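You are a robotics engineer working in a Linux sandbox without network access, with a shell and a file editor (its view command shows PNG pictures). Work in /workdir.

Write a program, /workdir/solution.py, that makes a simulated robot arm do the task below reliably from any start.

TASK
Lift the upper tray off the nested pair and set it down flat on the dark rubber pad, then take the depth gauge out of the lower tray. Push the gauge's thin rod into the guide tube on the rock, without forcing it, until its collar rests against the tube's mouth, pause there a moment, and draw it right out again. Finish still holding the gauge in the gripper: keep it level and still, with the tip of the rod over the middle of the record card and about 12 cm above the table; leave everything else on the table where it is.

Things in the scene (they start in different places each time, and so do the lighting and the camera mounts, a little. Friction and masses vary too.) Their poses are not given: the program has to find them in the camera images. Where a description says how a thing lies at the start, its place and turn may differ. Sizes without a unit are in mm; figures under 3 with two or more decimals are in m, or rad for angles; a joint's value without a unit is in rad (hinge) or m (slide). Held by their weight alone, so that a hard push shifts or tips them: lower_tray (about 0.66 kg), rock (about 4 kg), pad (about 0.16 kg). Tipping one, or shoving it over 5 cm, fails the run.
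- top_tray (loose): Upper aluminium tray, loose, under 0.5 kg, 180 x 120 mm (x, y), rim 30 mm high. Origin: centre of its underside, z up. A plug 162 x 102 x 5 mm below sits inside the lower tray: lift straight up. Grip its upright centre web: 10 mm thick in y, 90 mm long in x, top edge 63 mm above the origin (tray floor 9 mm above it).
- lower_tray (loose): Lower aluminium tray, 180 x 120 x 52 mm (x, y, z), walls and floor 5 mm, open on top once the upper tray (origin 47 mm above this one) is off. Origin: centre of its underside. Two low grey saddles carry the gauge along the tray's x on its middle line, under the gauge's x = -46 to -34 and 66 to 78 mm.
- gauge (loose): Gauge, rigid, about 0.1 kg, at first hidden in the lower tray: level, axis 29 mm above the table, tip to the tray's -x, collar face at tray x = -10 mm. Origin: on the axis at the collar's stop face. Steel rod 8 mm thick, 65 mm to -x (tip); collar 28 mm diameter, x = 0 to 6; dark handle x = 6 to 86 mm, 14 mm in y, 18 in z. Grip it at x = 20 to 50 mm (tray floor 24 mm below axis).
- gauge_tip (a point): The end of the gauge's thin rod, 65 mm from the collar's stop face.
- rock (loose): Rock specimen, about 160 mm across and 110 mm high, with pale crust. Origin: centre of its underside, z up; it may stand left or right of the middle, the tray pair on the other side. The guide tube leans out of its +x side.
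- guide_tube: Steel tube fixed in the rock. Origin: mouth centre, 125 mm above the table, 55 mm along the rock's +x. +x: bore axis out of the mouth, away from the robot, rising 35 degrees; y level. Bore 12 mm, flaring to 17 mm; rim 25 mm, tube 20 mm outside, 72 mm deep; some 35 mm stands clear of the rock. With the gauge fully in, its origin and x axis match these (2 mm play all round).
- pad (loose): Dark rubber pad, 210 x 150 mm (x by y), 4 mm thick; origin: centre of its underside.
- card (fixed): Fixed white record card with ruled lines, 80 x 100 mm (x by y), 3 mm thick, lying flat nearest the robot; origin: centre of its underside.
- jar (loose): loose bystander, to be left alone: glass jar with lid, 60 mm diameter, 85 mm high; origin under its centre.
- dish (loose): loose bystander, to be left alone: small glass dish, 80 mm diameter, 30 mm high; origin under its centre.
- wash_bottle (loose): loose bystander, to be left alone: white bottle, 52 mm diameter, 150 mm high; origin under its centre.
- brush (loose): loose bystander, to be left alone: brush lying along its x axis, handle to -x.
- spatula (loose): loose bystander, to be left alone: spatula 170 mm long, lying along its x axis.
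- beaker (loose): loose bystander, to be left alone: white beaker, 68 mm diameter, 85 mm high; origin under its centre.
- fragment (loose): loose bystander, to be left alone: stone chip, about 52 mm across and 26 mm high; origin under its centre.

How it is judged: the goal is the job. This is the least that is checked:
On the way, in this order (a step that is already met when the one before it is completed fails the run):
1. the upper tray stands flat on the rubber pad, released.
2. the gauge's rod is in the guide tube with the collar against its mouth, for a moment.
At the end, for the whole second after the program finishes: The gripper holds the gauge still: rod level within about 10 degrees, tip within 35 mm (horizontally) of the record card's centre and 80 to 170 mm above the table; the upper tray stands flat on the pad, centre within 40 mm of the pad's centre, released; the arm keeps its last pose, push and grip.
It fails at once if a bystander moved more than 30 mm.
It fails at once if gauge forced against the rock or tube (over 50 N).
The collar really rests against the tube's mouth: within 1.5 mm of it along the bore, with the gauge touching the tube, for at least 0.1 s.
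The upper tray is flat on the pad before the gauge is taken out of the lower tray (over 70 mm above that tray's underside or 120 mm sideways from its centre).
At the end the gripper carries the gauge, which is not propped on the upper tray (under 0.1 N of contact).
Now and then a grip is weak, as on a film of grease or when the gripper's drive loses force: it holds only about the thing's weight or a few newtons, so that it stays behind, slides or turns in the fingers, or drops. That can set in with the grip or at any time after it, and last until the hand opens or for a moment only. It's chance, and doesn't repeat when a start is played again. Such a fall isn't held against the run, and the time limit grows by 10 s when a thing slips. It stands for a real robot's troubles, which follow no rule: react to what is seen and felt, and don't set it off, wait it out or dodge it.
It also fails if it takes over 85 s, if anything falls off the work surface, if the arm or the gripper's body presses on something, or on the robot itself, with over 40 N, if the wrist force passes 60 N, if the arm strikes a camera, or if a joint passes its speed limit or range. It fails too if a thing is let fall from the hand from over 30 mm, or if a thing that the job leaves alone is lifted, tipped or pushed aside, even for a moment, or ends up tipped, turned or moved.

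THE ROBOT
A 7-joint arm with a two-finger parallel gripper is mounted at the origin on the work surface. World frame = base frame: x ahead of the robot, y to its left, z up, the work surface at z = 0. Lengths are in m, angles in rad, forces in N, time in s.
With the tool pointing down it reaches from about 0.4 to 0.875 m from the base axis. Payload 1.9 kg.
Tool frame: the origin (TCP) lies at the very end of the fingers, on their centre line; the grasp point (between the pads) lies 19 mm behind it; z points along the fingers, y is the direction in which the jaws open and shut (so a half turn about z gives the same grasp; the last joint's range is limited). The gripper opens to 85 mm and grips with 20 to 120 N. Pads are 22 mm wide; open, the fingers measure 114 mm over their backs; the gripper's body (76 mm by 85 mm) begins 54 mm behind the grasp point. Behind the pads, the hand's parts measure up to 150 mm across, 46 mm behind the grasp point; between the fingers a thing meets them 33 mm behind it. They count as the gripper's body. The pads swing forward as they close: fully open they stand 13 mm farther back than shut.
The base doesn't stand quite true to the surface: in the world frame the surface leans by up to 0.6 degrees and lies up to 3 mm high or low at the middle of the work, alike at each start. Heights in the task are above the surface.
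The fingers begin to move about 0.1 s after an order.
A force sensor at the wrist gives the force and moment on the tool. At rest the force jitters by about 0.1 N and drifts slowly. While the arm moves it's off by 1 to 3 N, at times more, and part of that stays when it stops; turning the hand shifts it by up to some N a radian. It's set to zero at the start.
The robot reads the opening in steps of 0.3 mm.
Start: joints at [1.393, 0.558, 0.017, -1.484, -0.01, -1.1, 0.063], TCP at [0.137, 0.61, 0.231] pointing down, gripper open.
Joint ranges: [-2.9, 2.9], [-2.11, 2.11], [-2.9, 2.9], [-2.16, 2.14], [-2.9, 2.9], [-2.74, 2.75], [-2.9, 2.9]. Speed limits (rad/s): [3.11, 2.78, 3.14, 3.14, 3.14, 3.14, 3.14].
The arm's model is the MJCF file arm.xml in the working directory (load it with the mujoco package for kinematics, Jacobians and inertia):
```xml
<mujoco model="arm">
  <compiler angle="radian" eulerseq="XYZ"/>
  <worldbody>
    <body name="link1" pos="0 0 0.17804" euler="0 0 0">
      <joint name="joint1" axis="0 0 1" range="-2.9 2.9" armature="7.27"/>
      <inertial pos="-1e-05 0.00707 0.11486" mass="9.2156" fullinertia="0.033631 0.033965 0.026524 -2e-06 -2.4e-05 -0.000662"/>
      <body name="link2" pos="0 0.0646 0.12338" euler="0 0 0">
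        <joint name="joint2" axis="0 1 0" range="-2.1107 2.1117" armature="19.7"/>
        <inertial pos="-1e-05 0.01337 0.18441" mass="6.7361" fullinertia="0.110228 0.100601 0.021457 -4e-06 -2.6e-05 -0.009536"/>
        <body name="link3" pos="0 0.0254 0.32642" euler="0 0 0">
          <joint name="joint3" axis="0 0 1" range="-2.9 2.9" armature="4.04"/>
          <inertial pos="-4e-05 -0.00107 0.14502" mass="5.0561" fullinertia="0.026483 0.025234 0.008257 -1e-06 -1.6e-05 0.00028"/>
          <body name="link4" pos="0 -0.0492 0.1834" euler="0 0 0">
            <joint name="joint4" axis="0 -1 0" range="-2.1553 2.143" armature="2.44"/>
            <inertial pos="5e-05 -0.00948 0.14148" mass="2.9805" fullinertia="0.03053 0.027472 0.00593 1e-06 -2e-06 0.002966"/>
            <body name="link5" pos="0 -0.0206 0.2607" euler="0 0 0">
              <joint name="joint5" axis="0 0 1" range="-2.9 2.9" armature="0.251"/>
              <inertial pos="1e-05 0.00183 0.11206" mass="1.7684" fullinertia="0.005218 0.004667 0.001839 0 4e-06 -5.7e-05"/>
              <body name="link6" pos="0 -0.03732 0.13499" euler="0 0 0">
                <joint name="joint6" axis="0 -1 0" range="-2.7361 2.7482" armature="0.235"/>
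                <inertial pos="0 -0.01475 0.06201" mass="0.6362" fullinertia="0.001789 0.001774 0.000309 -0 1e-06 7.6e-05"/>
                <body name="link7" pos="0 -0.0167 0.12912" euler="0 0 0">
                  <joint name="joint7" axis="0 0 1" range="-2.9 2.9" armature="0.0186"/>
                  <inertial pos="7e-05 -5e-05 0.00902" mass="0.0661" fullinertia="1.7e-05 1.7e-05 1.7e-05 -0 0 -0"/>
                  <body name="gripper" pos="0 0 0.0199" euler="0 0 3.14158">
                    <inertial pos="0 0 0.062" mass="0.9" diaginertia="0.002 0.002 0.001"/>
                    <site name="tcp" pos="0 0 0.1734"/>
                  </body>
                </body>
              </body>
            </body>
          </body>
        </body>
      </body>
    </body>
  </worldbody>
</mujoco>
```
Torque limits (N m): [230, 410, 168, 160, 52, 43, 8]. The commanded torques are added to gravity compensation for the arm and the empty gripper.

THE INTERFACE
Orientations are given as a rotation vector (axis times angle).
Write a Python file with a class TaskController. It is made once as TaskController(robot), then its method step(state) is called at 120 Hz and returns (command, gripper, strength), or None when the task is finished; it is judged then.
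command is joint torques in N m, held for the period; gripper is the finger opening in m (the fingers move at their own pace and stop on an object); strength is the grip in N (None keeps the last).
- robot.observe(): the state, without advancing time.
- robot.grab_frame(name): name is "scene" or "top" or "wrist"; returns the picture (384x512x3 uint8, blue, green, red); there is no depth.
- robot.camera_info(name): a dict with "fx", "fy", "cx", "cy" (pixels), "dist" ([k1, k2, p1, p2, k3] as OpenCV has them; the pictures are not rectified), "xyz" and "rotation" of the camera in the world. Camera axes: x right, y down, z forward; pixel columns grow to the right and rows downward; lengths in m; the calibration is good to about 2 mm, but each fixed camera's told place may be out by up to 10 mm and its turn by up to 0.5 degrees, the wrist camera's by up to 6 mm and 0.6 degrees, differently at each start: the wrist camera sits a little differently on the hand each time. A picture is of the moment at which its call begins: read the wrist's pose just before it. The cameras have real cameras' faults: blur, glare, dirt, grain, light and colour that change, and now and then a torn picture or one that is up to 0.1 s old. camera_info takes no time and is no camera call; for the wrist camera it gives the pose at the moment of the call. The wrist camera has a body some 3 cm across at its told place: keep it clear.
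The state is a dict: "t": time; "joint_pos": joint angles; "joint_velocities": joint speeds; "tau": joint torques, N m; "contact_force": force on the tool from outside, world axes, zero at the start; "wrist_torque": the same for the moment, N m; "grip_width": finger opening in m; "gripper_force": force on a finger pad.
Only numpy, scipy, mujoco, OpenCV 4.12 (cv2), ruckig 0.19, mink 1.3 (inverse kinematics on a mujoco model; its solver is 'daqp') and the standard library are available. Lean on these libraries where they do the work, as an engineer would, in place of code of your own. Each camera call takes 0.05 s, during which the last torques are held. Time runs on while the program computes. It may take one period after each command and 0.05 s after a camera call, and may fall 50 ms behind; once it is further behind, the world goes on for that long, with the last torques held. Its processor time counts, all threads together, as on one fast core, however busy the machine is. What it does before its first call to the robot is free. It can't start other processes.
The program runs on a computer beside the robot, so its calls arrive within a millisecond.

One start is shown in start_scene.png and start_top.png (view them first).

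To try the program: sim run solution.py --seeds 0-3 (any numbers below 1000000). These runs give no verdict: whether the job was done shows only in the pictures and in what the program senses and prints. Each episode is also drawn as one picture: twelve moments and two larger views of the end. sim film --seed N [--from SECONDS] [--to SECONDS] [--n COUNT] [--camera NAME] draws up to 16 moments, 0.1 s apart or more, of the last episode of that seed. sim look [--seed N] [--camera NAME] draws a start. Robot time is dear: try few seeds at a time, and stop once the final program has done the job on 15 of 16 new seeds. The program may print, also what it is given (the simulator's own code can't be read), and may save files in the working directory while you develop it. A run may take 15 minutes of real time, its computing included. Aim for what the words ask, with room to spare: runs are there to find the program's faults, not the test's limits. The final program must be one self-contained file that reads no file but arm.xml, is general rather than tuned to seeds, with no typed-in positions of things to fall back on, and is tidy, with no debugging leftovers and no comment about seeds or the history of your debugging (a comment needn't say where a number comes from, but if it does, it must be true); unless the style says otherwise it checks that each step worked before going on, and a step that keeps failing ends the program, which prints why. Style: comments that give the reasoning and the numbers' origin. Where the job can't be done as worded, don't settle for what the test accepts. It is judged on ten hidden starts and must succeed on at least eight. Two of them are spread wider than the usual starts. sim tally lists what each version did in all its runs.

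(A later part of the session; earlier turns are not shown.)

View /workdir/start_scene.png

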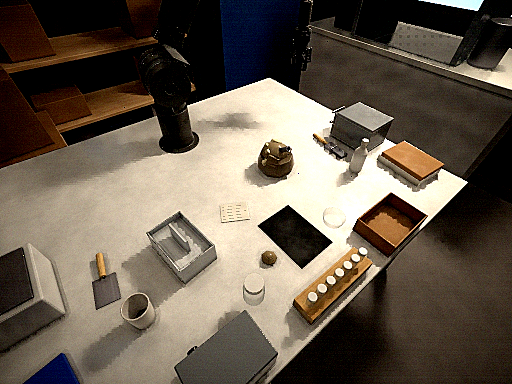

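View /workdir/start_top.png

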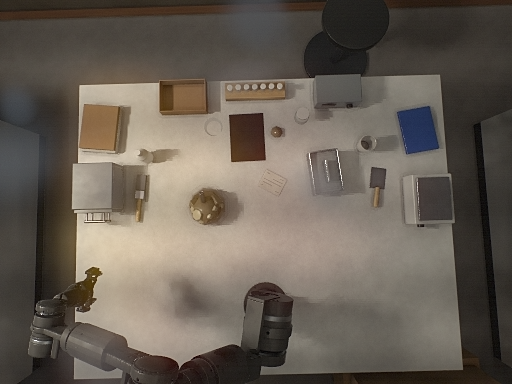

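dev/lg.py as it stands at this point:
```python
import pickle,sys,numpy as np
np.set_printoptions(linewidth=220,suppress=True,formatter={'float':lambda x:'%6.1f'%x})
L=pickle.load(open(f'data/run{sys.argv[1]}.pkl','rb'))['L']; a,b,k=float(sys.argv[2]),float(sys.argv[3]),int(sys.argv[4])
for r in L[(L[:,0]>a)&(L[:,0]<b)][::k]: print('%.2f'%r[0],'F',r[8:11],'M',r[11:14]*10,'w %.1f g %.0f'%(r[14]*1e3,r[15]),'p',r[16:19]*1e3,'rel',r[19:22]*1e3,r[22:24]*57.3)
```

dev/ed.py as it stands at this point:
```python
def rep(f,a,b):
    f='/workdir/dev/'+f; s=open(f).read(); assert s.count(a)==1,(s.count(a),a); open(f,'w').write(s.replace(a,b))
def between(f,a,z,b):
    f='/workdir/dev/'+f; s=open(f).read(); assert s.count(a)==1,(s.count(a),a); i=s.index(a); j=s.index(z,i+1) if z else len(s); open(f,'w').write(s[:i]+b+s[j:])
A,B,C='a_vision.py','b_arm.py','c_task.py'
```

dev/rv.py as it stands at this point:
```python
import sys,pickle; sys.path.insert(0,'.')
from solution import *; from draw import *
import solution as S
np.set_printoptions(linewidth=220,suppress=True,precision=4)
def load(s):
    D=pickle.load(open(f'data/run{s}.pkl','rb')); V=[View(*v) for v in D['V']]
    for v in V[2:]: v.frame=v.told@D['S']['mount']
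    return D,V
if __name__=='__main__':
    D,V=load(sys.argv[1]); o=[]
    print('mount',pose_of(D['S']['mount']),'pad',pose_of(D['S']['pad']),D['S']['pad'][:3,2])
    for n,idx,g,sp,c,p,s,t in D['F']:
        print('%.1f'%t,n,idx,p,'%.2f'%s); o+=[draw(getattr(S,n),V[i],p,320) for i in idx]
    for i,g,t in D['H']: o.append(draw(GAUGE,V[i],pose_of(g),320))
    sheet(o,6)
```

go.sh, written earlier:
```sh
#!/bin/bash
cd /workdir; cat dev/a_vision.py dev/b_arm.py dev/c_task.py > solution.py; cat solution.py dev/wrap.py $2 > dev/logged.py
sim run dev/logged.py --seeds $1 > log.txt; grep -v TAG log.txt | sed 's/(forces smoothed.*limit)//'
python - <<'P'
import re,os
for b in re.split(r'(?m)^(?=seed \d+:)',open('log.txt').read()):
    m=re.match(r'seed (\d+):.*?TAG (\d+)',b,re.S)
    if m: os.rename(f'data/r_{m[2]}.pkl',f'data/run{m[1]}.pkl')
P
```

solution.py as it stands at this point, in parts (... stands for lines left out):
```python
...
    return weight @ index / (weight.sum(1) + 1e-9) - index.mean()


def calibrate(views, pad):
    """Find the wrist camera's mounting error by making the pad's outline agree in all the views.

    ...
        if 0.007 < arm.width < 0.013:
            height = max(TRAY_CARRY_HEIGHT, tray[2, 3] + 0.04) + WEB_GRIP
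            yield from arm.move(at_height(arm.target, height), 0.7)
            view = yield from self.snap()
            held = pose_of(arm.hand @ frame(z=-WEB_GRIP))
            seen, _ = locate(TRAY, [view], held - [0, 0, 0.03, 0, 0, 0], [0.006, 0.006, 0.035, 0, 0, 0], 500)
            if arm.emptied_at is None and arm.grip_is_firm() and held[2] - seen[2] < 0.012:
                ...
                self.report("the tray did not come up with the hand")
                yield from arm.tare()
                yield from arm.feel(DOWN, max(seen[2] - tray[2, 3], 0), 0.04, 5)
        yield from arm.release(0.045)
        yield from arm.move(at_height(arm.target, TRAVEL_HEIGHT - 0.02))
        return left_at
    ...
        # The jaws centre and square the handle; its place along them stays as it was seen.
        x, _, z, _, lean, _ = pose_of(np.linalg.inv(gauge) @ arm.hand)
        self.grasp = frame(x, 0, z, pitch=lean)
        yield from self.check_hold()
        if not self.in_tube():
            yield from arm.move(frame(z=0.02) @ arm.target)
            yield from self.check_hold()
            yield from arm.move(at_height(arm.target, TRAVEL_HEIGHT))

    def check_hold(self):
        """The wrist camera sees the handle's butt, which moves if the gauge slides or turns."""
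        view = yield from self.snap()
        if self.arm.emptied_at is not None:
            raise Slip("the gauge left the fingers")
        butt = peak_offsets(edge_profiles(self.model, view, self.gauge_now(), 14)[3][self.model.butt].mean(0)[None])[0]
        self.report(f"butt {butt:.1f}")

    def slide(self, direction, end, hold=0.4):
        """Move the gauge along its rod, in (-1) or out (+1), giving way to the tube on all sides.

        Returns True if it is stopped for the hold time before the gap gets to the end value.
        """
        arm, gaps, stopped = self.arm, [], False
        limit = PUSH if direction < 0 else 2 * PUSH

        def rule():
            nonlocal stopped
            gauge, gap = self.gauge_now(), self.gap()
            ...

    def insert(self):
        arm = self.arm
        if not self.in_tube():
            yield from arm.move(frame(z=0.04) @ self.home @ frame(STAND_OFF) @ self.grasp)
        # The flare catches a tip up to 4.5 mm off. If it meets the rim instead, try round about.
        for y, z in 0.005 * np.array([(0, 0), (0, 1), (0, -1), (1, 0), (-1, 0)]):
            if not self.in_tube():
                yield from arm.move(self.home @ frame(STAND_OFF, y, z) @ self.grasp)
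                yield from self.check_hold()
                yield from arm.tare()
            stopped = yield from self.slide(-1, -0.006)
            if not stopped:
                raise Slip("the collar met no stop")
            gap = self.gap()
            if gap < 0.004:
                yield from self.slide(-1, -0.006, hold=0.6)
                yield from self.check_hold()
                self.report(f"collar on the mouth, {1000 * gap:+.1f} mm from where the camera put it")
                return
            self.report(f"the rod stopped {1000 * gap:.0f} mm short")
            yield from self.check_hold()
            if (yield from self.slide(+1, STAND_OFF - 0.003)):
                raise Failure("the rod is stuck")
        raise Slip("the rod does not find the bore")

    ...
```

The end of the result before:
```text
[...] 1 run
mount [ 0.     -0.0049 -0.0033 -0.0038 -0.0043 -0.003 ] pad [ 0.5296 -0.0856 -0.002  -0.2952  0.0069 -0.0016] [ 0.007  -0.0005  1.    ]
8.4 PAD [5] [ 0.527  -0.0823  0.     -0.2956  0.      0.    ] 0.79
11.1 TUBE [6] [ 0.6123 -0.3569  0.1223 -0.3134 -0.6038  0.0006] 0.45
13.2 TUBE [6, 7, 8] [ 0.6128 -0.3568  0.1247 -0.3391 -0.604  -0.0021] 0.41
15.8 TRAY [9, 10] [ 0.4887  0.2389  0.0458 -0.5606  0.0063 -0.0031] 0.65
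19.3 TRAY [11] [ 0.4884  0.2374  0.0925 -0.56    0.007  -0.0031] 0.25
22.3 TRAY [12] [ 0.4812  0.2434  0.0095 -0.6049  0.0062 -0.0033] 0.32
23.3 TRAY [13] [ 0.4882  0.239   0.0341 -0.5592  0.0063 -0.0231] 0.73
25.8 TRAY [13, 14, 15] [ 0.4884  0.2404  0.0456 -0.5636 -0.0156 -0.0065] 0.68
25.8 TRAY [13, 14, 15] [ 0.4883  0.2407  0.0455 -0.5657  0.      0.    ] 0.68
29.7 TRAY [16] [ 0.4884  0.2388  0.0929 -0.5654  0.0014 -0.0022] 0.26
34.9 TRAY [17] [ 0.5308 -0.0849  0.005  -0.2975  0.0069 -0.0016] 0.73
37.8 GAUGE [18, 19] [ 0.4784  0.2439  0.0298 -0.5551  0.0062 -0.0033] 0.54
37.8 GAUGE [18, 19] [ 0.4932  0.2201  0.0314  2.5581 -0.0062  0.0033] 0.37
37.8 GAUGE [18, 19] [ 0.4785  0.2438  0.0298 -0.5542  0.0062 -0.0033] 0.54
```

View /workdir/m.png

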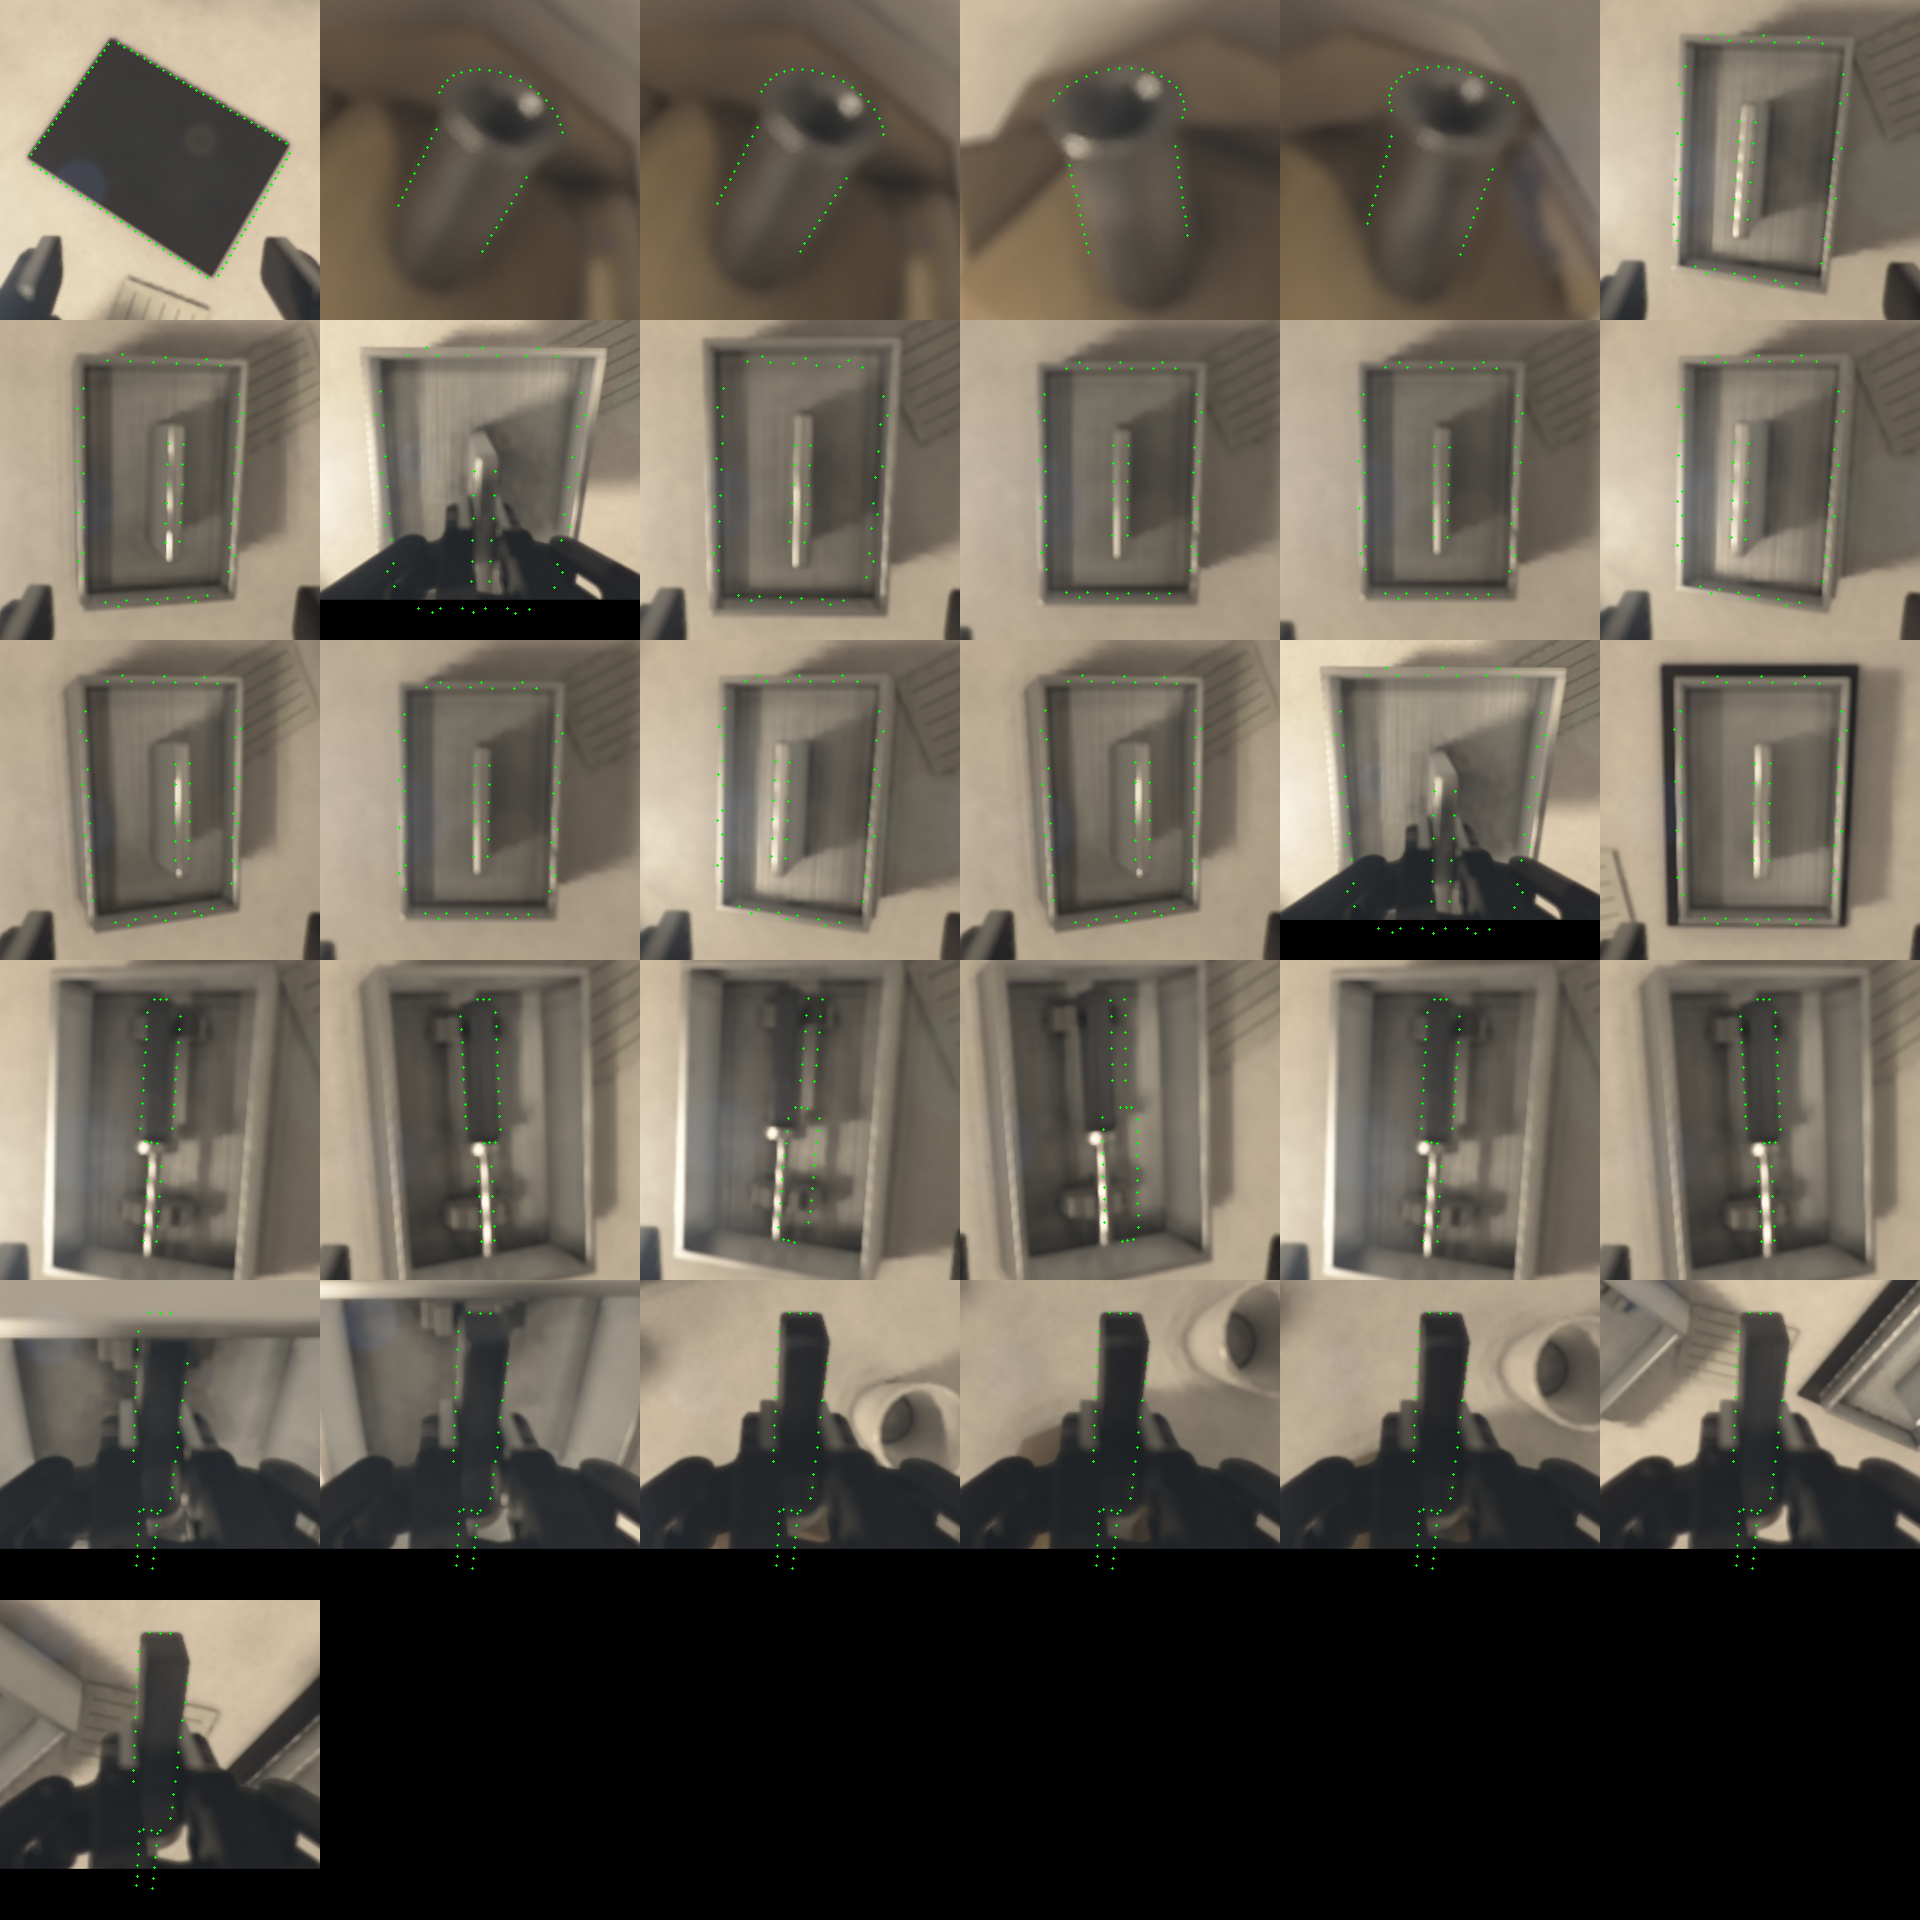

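```bash
cd /workdir; python dev/lg.py 2 44.6 51.8 14; cd dev; python - <<'E'
from ed import *
between(C,'''            view = yield from self.snap()
            held =''','        yield from arm.release(0.045)','''            yield from arm.wait(0.15)
            if arm.emptied_at is None and arm.grip_is_firm() and arm.force[2] < -1.2:  # it weighs about 3.4 N
                left_at = yield from self.set_tray_down()
            else:
                self.report("the grip on the tray is weak")
                if arm.emptied_at is None:
                    yield from arm.feel(DOWN, height - grasp[2, 3], 0.05, 3)
''')
between(C,'''        yield from self.check_hold()
        if not self.in_tube():
            yield from arm.move(frame(z=0.02)''','    def slide(','''        if not self.in_tube():
            yield from arm.move(frame(z=0.028) @ arm.target, 0.5)  # just enough to see the butt over the rim
            yield from self.check_hold()
            yield from arm.move(at_height(arm.target, TRAVEL_HEIGHT))

    def check_hold(self, need_force=True):
        """Raise Slip unless the pads still press and the handle's butt is where it was.

        In the wrist picture, 3 pixels at the butt are 1 mm of sliding or 2 degrees of turning.
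        """
        view = yield from self.snap()
        if self.arm.emptied_at is not None:
            raise Slip("the gauge left the fingers")
        if need_force and not self.arm.grip_is_firm():
            raise Slip("the grip on the gauge is weak")
        butt = butt_offset(self.model, view, self.gauge_now())
        if butt is not None:
            if abs(butt) > 8 or self.butt_seen is not None and abs(butt - self.butt_seen) > 3:
                raise Slip("the gauge moved in the fingers")
            self.butt_seen = butt

''')
rep(C,'''                yield from self.check_hold()
                yield from arm.tare()''','''                yield from self.check_hold(need_force=False)  # the tube is the nearest place to regrip
                yield from arm.tare()''')
rep(A,'def calibrate(','''def butt_offset(model, view, gauge):
    """Pixels from where the handle's butt should show to where it does; None against a dark ground."""
    _, pixels, normals, slopes = (a[model.butt] for a in edge_profiles(model, view, gauge, 12))
    middle, outward, along = pixels[1], normals[1], pixels[2] - pixels[0]
    spots = np.array([[middle - 9 * outward, middle + 4 * outward + 1.5 * along, middle + 4 * outward - 1.5 * along]])
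    handle, *ground = sample(view.channels["grey"], spots)[0]
    if handle < 0.5 and min(ground) < handle + 0.15:
        return None
    slopes = slopes.mean(0, keepdims=True)
    return peak_offsets(slopes)[0] if slopes.max() > 0.012 else np.inf


def calibrate(''')
E
cat >> wrap.py <<'E'
_bo=butt_offset
def butt_offset(*a):
    r=_bo(*a); print('b',None if r is None else round(r,1),end=' '); return r
E
cd ..; bash dev/go.sh 9-11; for s in 9 10 11; do python dev/rv.py $s; cp m.png m$s.png; done; python -c "
import cv2,numpy as np
cv2.imwrite('m.png',cv2.resize(np.vstack([cv2.imread(f'm{s}.png') for s in (9,10,11)]),None,fx=.7,fy=.7))"
```

View /workdir/m.png

View /workdir/pics/film_30_2.png

```text
44.67 F [  -0.2    0.3   -1.0] M [   1.8    4.1   -0.1] w 12.7 g 69 p [ 704.8 -389.3  173.4] rel [  77.3   -0.0    0.2] [   0.0    0.0]
44.79 F [   0.2    0.1    0.0] M [   0.1   -0.1    0.1] w 12.7 g 69 p [ 704.8 -389.3  173.4] rel [  77.3   -0.0    0.2] [   0.0    0.0]
44.91 F [  -0.4   -0.3   -0.1] M [  -0.0    0.0   -0.1] w 12.7 g 69 p [ 703.3 -389.2  172.0] rel [  75.3   -0.4   -0.2] [   0.0   -0.0]
45.02 F [  -0.2   -0.5   -0.5] M [  -0.0    0.0   -0.1] w 12.7 g 69 p [ 701.9 -388.6  171.0] rel [  73.5   -0.3   -0.1] [   0.0   -0.0]
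45.14 F [   0.0   -0.1    0.2] M [  -0.2    0.0   -0.0] w 12.7 g 69 p [ 700.8 -387.8  170.1] rel [  71.9    0.1   -0.1] [  -0.0   -0.0]
45.26 F [  -0.5   -0.3    0.1] M [   0.0   -0.1   -0.0] w 12.7 g 69 p [ 699.7 -386.9  169.1] rel [  70.3    0.6   -0.1] [  -0.2   -0.0]
45.38 F [  -0.0    0.1   -0.2] M [   0.0   -0.1   -0.0] w 12.7 g 69 p [ 698.4 -386.6  168.2] rel [  68.6    0.4   -0.1] [  -0.0   -0.0]
45.49 F [  -0.1   -0.0   -0.4] M [   0.0   -0.0   -0.0] w 12.7 g 69 p [ 697.1 -386.3  167.4] rel [  67.1    0.2   -0.1] [   0.1   -0.0]
45.61 F [   0.0   -0.6   -0.3] M [   0.0   -0.1    0.0] w 12.7 g 69 p [ 695.8 -386.0  166.5] rel [  65.4    0.1   -0.0] [   0.0   -0.0]
45.73 F [   0.2   -0.2   -0.1] M [   0.2   -0.0    0.0] w 12.7 g 69 p [ 694.7 -385.2  165.4] rel [  63.8    0.6   -0.2] [  -0.1   -0.0]
45.84 F [  -0.3    0.2   -0.0] M [   0.0   -0.1    0.0] w 12.7 g 69 p [ 693.4 -384.9  164.6] rel [  62.2    0.4   -0.1] [  -0.1   -0.0]
45.96 F [   0.0   -0.0   -0.3] M [   0.0   -0.0    0.0] w 12.7 g 69 p [ 692.1 -384.5  163.7] rel [  60.5    0.2   -0.1] [   0.1   -0.0]
46.08 F [   0.0   -0.1   -0.0] M [   0.0   -0.0    0.1] w 12.7 g 69 p [ 690.7 -384.2  162.7] rel [  58.9    0.1   -0.1] [   0.1   -0.0]
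46.19 F [   0.3   -0.1    0.2] M [   0.0   -0.1    0.0] w 12.7 g 69 p [ 689.5 -383.7  161.9] rel [  57.4    0.2   -0.0] [   0.0   -0.0]
46.31 F [   0.1   -0.3   -0.5] M [   0.0   -0.1    0.0] w 12.7 g 69 p [ 688.3 -383.0  160.9] rel [  55.6    0.5   -0.1] [  -0.1   -0.0]
46.42 F [  -0.2   -0.6    0.2] M [  -0.1   -0.3   -0.1] w 12.7 g 69 p [ 686.0 -382.6  159.3] rel [  52.9    0.0   -0.1] [   0.2   -0.0]
46.54 F [  -0.3   -0.3   -0.5] M [   0.1    0.0    0.0] w 12.7 g 69 p [ 682.2 -381.0  156.4] rel [  47.7    0.4   -0.1] [  -0.1    0.0]
46.66 F [   0.1   -0.4   -0.8] M [   0.1    0.0    0.0] w 12.7 g 69 p [ 678.4 -379.9  153.7] rel [  43.0    0.2   -0.1] [  -0.1   -0.0]
46.77 F [  -0.7   -0.5   -0.1] M [  -0.2    0.0   -0.1] w 12.7 g 69 p [ 674.8 -378.6  151.2] rel [  38.4    0.1    0.0] [   0.1   -0.0]
46.89 F [  -0.0   -0.5    0.1] M [  -0.0   -0.1   -0.0] w 12.7 g 69 p [ 671.2 -377.2  148.5] rel [  33.8    0.3   -0.0] [  -0.1   -0.0]
47.01 F [   0.9   -0.3   -0.3] M [   0.1   -0.1    0.0] w 12.7 g 69 p [ 667.5 -376.1  145.8] rel [  29.1    0.1   -0.0] [  -0.1   -0.1]
47.12 F [   0.1    0.4   -0.8] M [   0.2   -0.2    0.0] w 12.7 g 69 p [ 664.2 -374.4  143.0] rel [  24.5    0.6   -0.2] [  -0.0   -0.1]
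47.24 F [  -0.0    0.1   -0.8] M [   0.0    0.0   -0.0] w 12.7 g 69 p [ 660.4 -373.5  140.5] rel [  19.8    0.2   -0.1] [  -0.1   -0.1]
47.36 F [  -0.1   -0.8   -0.8] M [  -0.2    0.1    0.0] w 12.7 g 69 p [ 656.7 -372.3  137.9] rel [  15.1   -0.0   -0.0] [   0.1   -0.1]
47.48 F [  -0.1   -0.3    0.2] M [  -0.1   -0.0    0.0] w 12.7 g 69 p [ 653.2 -370.8  135.2] rel [  10.4    0.3   -0.1] [  -0.0   -0.1]
47.59 F [  -0.8   -0.2    0.0] M [   0.1    0.3   -0.1] w 12.7 g 69 p [ 649.5 -369.8  132.6] rel [   5.9    0.0   -0.0] [  -0.1   -0.1]
47.71 F [   0.2    0.0    0.2] M [   0.0   -0.1   -0.0] w 12.7 g 69 p [ 648.5 -369.3  131.9] rel [   4.6    0.2   -0.0] [  -0.1   -0.1]
47.83 F [  -0.1   -0.4    0.2] M [  -0.1   -0.1    0.0] w 12.7 g 69 p [ 647.5 -368.7  131.0] rel [   3.1    0.3   -0.1] [   0.0   -0.1]
47.94 F [   0.1    0.2   -0.1] M [   0.1   -0.1   -0.0] w 12.7 g 69 p [ 646.2 -368.4  130.0] rel [   1.4    0.2   -0.1] [  -0.0   -0.1]
48.06 F [   4.7   -1.2    2.8] M [  -2.2   -8.8    0.7] w 12.7 g 69 p [ 645.8 -368.5  129.7] rel [   0.9   -0.0   -0.2] [   0.1    0.1]
48.17 F [   6.6   -1.0    3.8] M [  -2.3  -12.7    1.1] w 12.7 g 69 p [ 645.8 -368.4  129.7] rel [   0.9   -0.0   -0.2] [   0.1    0.1]
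48.29 F [   6.6   -1.0    3.8] M [  -2.5  -12.8    1.0] w 12.7 g 69 p [ 645.8 -368.5  129.7] rel [   0.9   -0.0   -0.2] [   0.1    0.1]
48.41 F [   6.7   -1.0    3.8] M [  -2.3  -12.8    1.0] w 12.7 g 69 p [ 645.8 -368.4  129.8] rel [   1.0    0.0   -0.2] [   0.1    0.1]
48.52 F [   4.2   -0.5    2.4] M [  -1.1   -7.7    0.6] w 12.7 g 69 p [ 645.8 -368.5  129.7] rel [   1.0   -0.0   -0.3] [   0.1    0.1]
48.64 F [   3.7   -0.7    2.1] M [  -1.6   -6.9    0.6] w 12.7 g 69 p [ 645.8 -368.5  129.7] rel [   1.0   -0.0   -0.3] [   0.1    0.1]
48.76 F [   7.1   -3.8    5.0] M [  -8.0  -14.0    0.4] w 12.7 g 69 p [ 645.8 -368.3  129.7] rel [   0.9    0.2   -0.2] [   0.0    0.1]
48.88 F [   5.2   -3.0    3.8] M [  -6.1  -10.2    0.3] w 12.7 g 69 p [ 645.9 -368.3  129.7] rel [   1.0    0.2   -0.3] [   0.0    0.1]
48.99 F [   3.6   -2.1    2.7] M [  -4.5   -6.9    0.2] w 12.7 g 69 p [ 645.8 -368.3  129.7] rel [   0.9    0.2   -0.3] [   0.0    0.1]
49.11 F [   3.6   -2.1    2.8] M [  -4.5   -6.9    0.1] w 12.7 g 69 p [ 645.9 -368.3  129.7] rel [   1.0    0.2   -0.3] [   0.0    0.1]
49.38 F [   0.2    0.1   -0.3] M [  -0.1   -0.2    0.1] w 12.7 g 69 p [ 646.5 -368.4  130.4] rel [   1.9    0.3    0.0] [   0.0   -0.1]
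49.49 F [   0.1   -0.5   -1.1] M [   0.0   -0.0    0.0] w 12.7 g 69 p [ 650.0 -369.4  133.0] rel [   6.4    0.5    0.1] [   0.1   -0.2]
49.61 F [   0.8    0.0    0.0] M [  -0.3    0.1   -0.0] w 12.7 g 69 p [ 654.1 -370.9  135.9] rel [  11.7    0.6    0.0] [  -0.2   -0.2]
49.73 F [   0.7    0.6   -0.3] M [  -0.0   -0.1   -0.1] w 12.7 g 69 p [ 657.9 -372.9  138.8] rel [  16.7   -0.2    0.0] [  -0.0   -0.2]
49.84 F [   0.1    0.3   -0.2] M [   0.1   -0.1   -0.0] w 12.7 g 69 p [ 661.7 -374.3  141.6] rel [  21.7   -0.2   -0.0] [   0.2   -0.1]
49.96 F [   0.9   -0.4    0.2] M [  -0.1   -0.6    0.0] w 12.7 g 69 p [ 665.3 -375.4  144.1] rel [  26.2   -0.0   -0.1] [  -0.0   -0.1]
50.08 F [  -0.0   -0.3   -0.3] M [  -0.0   -0.1   -0.0] w 12.7 g 69 p [ 665.4 -375.5  144.2] rel [  26.3   -0.1   -0.1] [  -0.0   -0.1]
50.34 F [  -0.4   -0.6    0.3] M [  -0.0    0.2   -0.1] w 12.7 g 69 p [ 667.3 -376.1  145.5] rel [  28.7    0.0   -0.2] [  -0.0   -0.1]
50.46 F [   0.4    0.1   -0.2] M [   0.0   -0.1   -0.0] w 12.7 g 69 p [ 671.3 -377.0  148.3] rel [  33.7    0.4   -0.2] [   0.1   -0.1]
50.58 F [   0.1   -0.2   -0.3] M [  -0.1   -0.0   -0.0] w 12.7 g 69 p [ 674.6 -379.0  151.0] rel [  38.3   -0.3   -0.0] [  -0.0   -0.1]
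50.69 F [   0.1   -0.7   -0.4] M [   0.1   -0.1   -0.0] w 12.7 g 69 p [ 678.4 -380.0  153.6] rel [  43.0   -0.0   -0.1] [   0.0   -0.1]
50.81 F [  -0.0    0.2   -0.4] M [  -0.0   -0.1   -0.0] w 12.7 g 69 p [ 682.2 -381.0  156.3] rel [  47.8    0.2   -0.2] [   0.1   -0.1]
50.92 F [   0.2   -0.3   -0.3] M [  -0.2    0.0   -0.1] w 12.7 g 69 p [ 685.5 -382.8  159.0] rel [  52.4   -0.3   -0.1] [  -0.0   -0.1]
51.04 F [   0.3   -0.2   -0.3] M [  -0.0   -0.1   -0.0] w 12.7 g 69 p [ 689.3 -383.9  161.6] rel [  57.1   -0.1   -0.1] [   0.0   -0.1]
51.16 F [   0.3    0.2   -0.7] M [   0.0   -0.1   -0.0] w 12.7 g 69 p [ 693.0 -384.9  164.3] rel [  61.8    0.1   -0.1] [   0.1   -0.1]
51.27 F [  -0.5    0.1   -0.6] M [  -0.0   -0.1   -0.1] w 12.7 g 69 p [ 696.5 -386.6  166.9] rel [  66.4   -0.2   -0.1] [  -0.0   -0.1]
51.39 F [   0.4   -0.5   -0.1] M [  -0.0   -0.0   -0.0] w 12.7 g 69 p [ 700.2 -387.7  169.5] rel [  71.1   -0.1   -0.2] [   0.0   -0.1]
51.51 F [  -0.5   -0.1   -0.5] M [  -0.0   -0.1   -0.0] w 12.7 g 69 p [ 703.9 -388.7  172.2] rel [  75.8    0.2   -0.2] [   0.1   -0.1]
51.62 F [   0.1   -0.3    0.0] M [  -0.1   -0.4    0.0] w 12.7 g 69 p [ 705.8 -389.8  173.7] rel [  78.3   -0.1   -0.1] [  -0.0   -0.1]
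51.74 F [  -1.3    0.9   -0.3] M [   0.5    1.2   -0.1] w 12.7 g 69 p [ 713.3 -392.8  179.3] rel [  88.2   -0.5   -0.1] [   0.0   -0.1]
seed 9: ran (33.28 s, 0.59 s of it while the program computed)
  peaks : {'wrist_N': 10.79, 'joint_speed': 0.68}
  printed:
    Traceback (most recent call last):
      File "/workdir/dev/logged.py", line 1137, in step
        try: out=super().step(st)
                 ~~~~~~~~~~~~^^^^
      File "/workdir/dev/logged.py", line 677, in step
        next(self.job)
        ~~~~^^^^^^^^^^
      File "/workdir/dev/logged.py", line 696, in run
        yield from self.use_gauge()
      File "/workdir/dev/logged.py", line 870, in use_gauge
        yield from self.insert()
      File "/workdir/dev/logged.py", line 1035, in insert
        yield from self.check_hold(need_force=False)  # the tube is the nearest place to regrip
                   ~~~~~~~~~~~~~~~^^^^^^^^^^^^^^^^^^
    TypeError: TaskController.check_hold() got an unexpected keyword argument 'need_force'
    card (array([0.5195, 0.085 , 0.0012]), 0.7076165676116943)
     22.7 s  tray on the pad, 3 mm off its centre
    b None Traceback (most recent call last):
      File "/workdir/dev/logged.py", line 1137, in step
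        try: out=super().step(st)
                 ~~~~~~~~~~~~^^^^
      File "/workdir/dev/logged.py", line 677, in step
        next(self.job)
        ~~~~^^^^^^^^^^
      File "/workdir/dev/logged.py", line 696, in run
        yield from self.use_gauge()
      File "/workdir/dev/logged.py", line 870, in use_gauge
        yield from self.insert()
      File "/workdir/dev/logged.py", line 1035, in insert
        yield from self.check_hold(need_force=False)  # the tube is the nearest place to regrip
                   ~~~~~~~~~~~~~~~^^^^^^^^^^^^^^^^^^
    TypeError: TaskController.check_hold() got an unexpected keyword argument 'need_force'
    
seed 10: ran (34.82 s, 0.55 s of it while the program computed)
  peaks : {'wrist_N': 11.89, 'joint_speed': 0.69}
  printed:
    Traceback (most recent call last):
      File "/workdir/dev/logged.py", line 1137, in step
        try: out=super().step(st)
                 ~~~~~~~~~~~~^^^^
      File "/workdir/dev/logged.py", line 677, in step
        next(self.job)
        ~~~~^^^^^^^^^^
      File "/workdir/dev/logged.py", line 696, in run
        yield from self.use_gauge()
      File "/workdir/dev/logged.py", line 870, in use_gauge
        yield from self.insert()
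      File "/workdir/dev/logged.py", line 1035, in insert
        yield from self.check_hold(need_force=False)  # the tube is the nearest place to regrip
                   ~~~~~~~~~~~~~~~^^^^^^^^^^^^^^^^^^
    TypeError: TaskController.check_hold() got an unexpected keyword argument 'need_force'
    card (array([ 0.4355, -0.0965,  0.0021]), 0.7614619135856628)
     24.2 s  tray on the pad, 1 mm off its centre
    b 0.5 Traceback (most recent call last):
      File "/workdir/dev/logged.py", line 1137, in step
        try: out=super().step(st)
                 ~~~~~~~~~~~~^^^^
      File "/workdir/dev/logged.py", line 677, in step
        next(self.job)
        ~~~~^^^^^^^^^^
      File "/workdir/dev/logged.py", line 696, in run
        yield from self.use_gauge()
      File "/workdir/dev/logged.py", line 870, in use_gauge
        yield from self.insert()
      File "/workdir/dev/logged.py", line 1035, in insert
        yield from self.check_hold(need_force=False)  # the tube is the nearest place to regrip
                   ~~~~~~~~~~~~~~~^^^^^^^^^^^^^^^^^^
    TypeError: TaskController.check_hold() got an unexpected keyword argument 'need_force'
    
seed 11: ran (35.19 s, 0.48 s of it while the program computed)
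  peaks : {'wrist_N': 21.32, 'joint_speed': 0.68}
  printed:
    Traceback (most recent call last):
      File "/workdir/dev/logged.py", line 1137, in step
        try: out=super().step(st)
                 ~~~~~~~~~~~~^^^^
      File "/workdir/dev/logged.py", line 677, in step
        next(self.job)
        ~~~~^^^^^^^^^^
      File "/workdir/dev/logged.py", line 696, in run
        yield from self.use_gauge()
      File "/workdir/dev/logged.py", line 870, in use_gauge
        yield from self.insert()
      File "/workdir/dev/logged.py", line 1035, in insert
        yield from self.check_hold(need_force=False)  # the tube is the nearest place to regrip
                   ~~~~~~~~~~~~~~~^^^^^^^^^^^^^^^^^^
    TypeError: TaskController.check_hold() got an unexpected keyword argument 'need_force'
    card (array([0.4085, 0.007 , 0.0024]), 0.6691409945487976)
     24.2 s  tray on the pad, 1 mm off its centre
    b None Traceback (most recent call last):
      File "/workdir/dev/logged.py", line 1137, in step
        try: out=super().step(st)
                 ~~~~~~~~~~~~^^^^
      File "/workdir/dev/logged.py", line 677, in step
        next(self.job)
        ~~~~^^^^^^^^^^
      File "/workdir/dev/logged.py", line 696, in run
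        yield from self.use_gauge()
      File "/workdir/dev/logged.py", line 870, in use_gauge
        yield from self.insert()
      File "/workdir/dev/logged.py", line 1035, in insert
        yield from self.check_hold(need_force=False)  # the tube is the nearest place to regrip
                   ~~~~~~~~~~~~~~~^^^^^^^^^^^^^^^^^^
    TypeError: TaskController.check_hold() got an unexpected keyword argument 'need_force'
    
seed 9 drawn, picture: /workdir/pics/film_33_9.png
seed 10 drawn, picture: /workdir/pics/film_33_10.png
seed 11 drawn, picture: /workdir/pics/film_33_11.png
3 run
mount [-0.0002 -0.0041 -0.0006  0.0022 -0.0069 -0.0148] pad [ 0.6946  0.0356 -0.0038 -0.3466  0.0106 -0.0003] [ 0.01   -0.0033  0.9999]
7.8 PAD [5] [ 0.6924  0.0346  0.     -0.3443  0.      0.    ] 0.84
9.3 TUBE [6] [ 0.5298  0.3216  0.1236  0.3464 -0.6008  0.004 ] 0.58
11.5 TUBE [6, 7, 8] [ 0.53    0.3215  0.1245  0.329  -0.6025  0.0079] 0.54
14.1 TRAY [9, 10] [ 0.5317 -0.2164  0.0436  0.3605  0.0083  0.0065] 0.58
22.7 TRAY [11] [ 0.6975  0.0355  0.0032 -0.3438  0.0106 -0.0003] 0.73
25.6 GAUGE [12, 13] [ 0.5239 -0.2185  0.0278  0.3523  0.0082  0.0066] 0.49
25.6 GAUGE [12, 13] [ 0.5443 -0.2299  0.022  -2.7919 -0.0082 -0.0066] 0.26
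25.6 GAUGE [12, 13] [ 0.5239 -0.2183  0.028   0.353  -0.023   0.0066] 0.50
mount [ 0.0042 -0.0052 -0.0055  0.007   0.0022 -0.0076] pad [ 0.7173 -0.0571 -0.0037 -0.091   0.0108  0.0027] [ 0.0105 -0.0037  0.9999]
7.8 PAD [5] [ 0.7213 -0.0523  0.     -0.0806  0.      0.    ] 0.74
10.3 TUBE [6] [ 0.4868 -0.2969  0.1227  0.2422 -0.6004  0.0045] 0.63
12.8 TUBE [6, 7, 8] [ 0.4872 -0.2965  0.1254  0.2505 -0.6016  0.0074] 0.62
15.5 TRAY [9, 10] [ 0.6031  0.339   0.044  -0.2467  0.0111  0.0009] 0.64
24.2 TRAY [11] [ 0.7179 -0.0564  0.0032 -0.0948  0.0108  0.0027] 0.79
26.9 GAUGE [12, 13] [ 0.5926  0.3404  0.0277 -0.2397  0.0111  0.001 ] 0.58
26.9 GAUGE [12, 13] [ 0.6151  0.3281  0.0318  2.9662 -0.0111 -0.001 ] 0.32
26.9 GAUGE [12, 13] [ 0.5927  0.3403  0.0278 -0.2396  0.0041  0.001 ] 0.58
mount [-0.001  -0.0057 -0.005  -0.0056 -0.0062 -0.0038] pad [ 0.5526 -0.09   -0.0019 -0.006   0.007   0.0027] [ 0.007  -0.0028  1.    ]
8.4 PAD [5] [ 0.5478 -0.0864  0.     -0.0125  0.      0.    ] 0.78
11.1 TUBE [6] [ 0.6024 -0.3626  0.1221 -0.2537 -0.6039  0.0034] 0.41
13.2 TUBE [6, 7, 8] [ 0.6026 -0.3625  0.1247 -0.2572 -0.6034  0.0011] 0.43
15.9 TRAY [9, 10] [ 0.4452  0.1816  0.0476 -0.2837  0.0074  0.0009] 0.70
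24.2 TRAY [11] [ 0.5531 -0.0894  0.0051 -0.001   0.007   0.0027] 0.75
27.4 GAUGE [12, 13] [ 0.4342  0.1836  0.028  -0.3227  0.0074  0.0007] 0.44
27.4 GAUGE [12, 13] [ 0.4471  0.1663  0.0307  2.8196 -0.0074 -0.0007] 0.40
27.4 GAUGE [12, 13] [ 0.4298  0.188   0.019  -0.1885  0.4466  0.0007] 0.42
```

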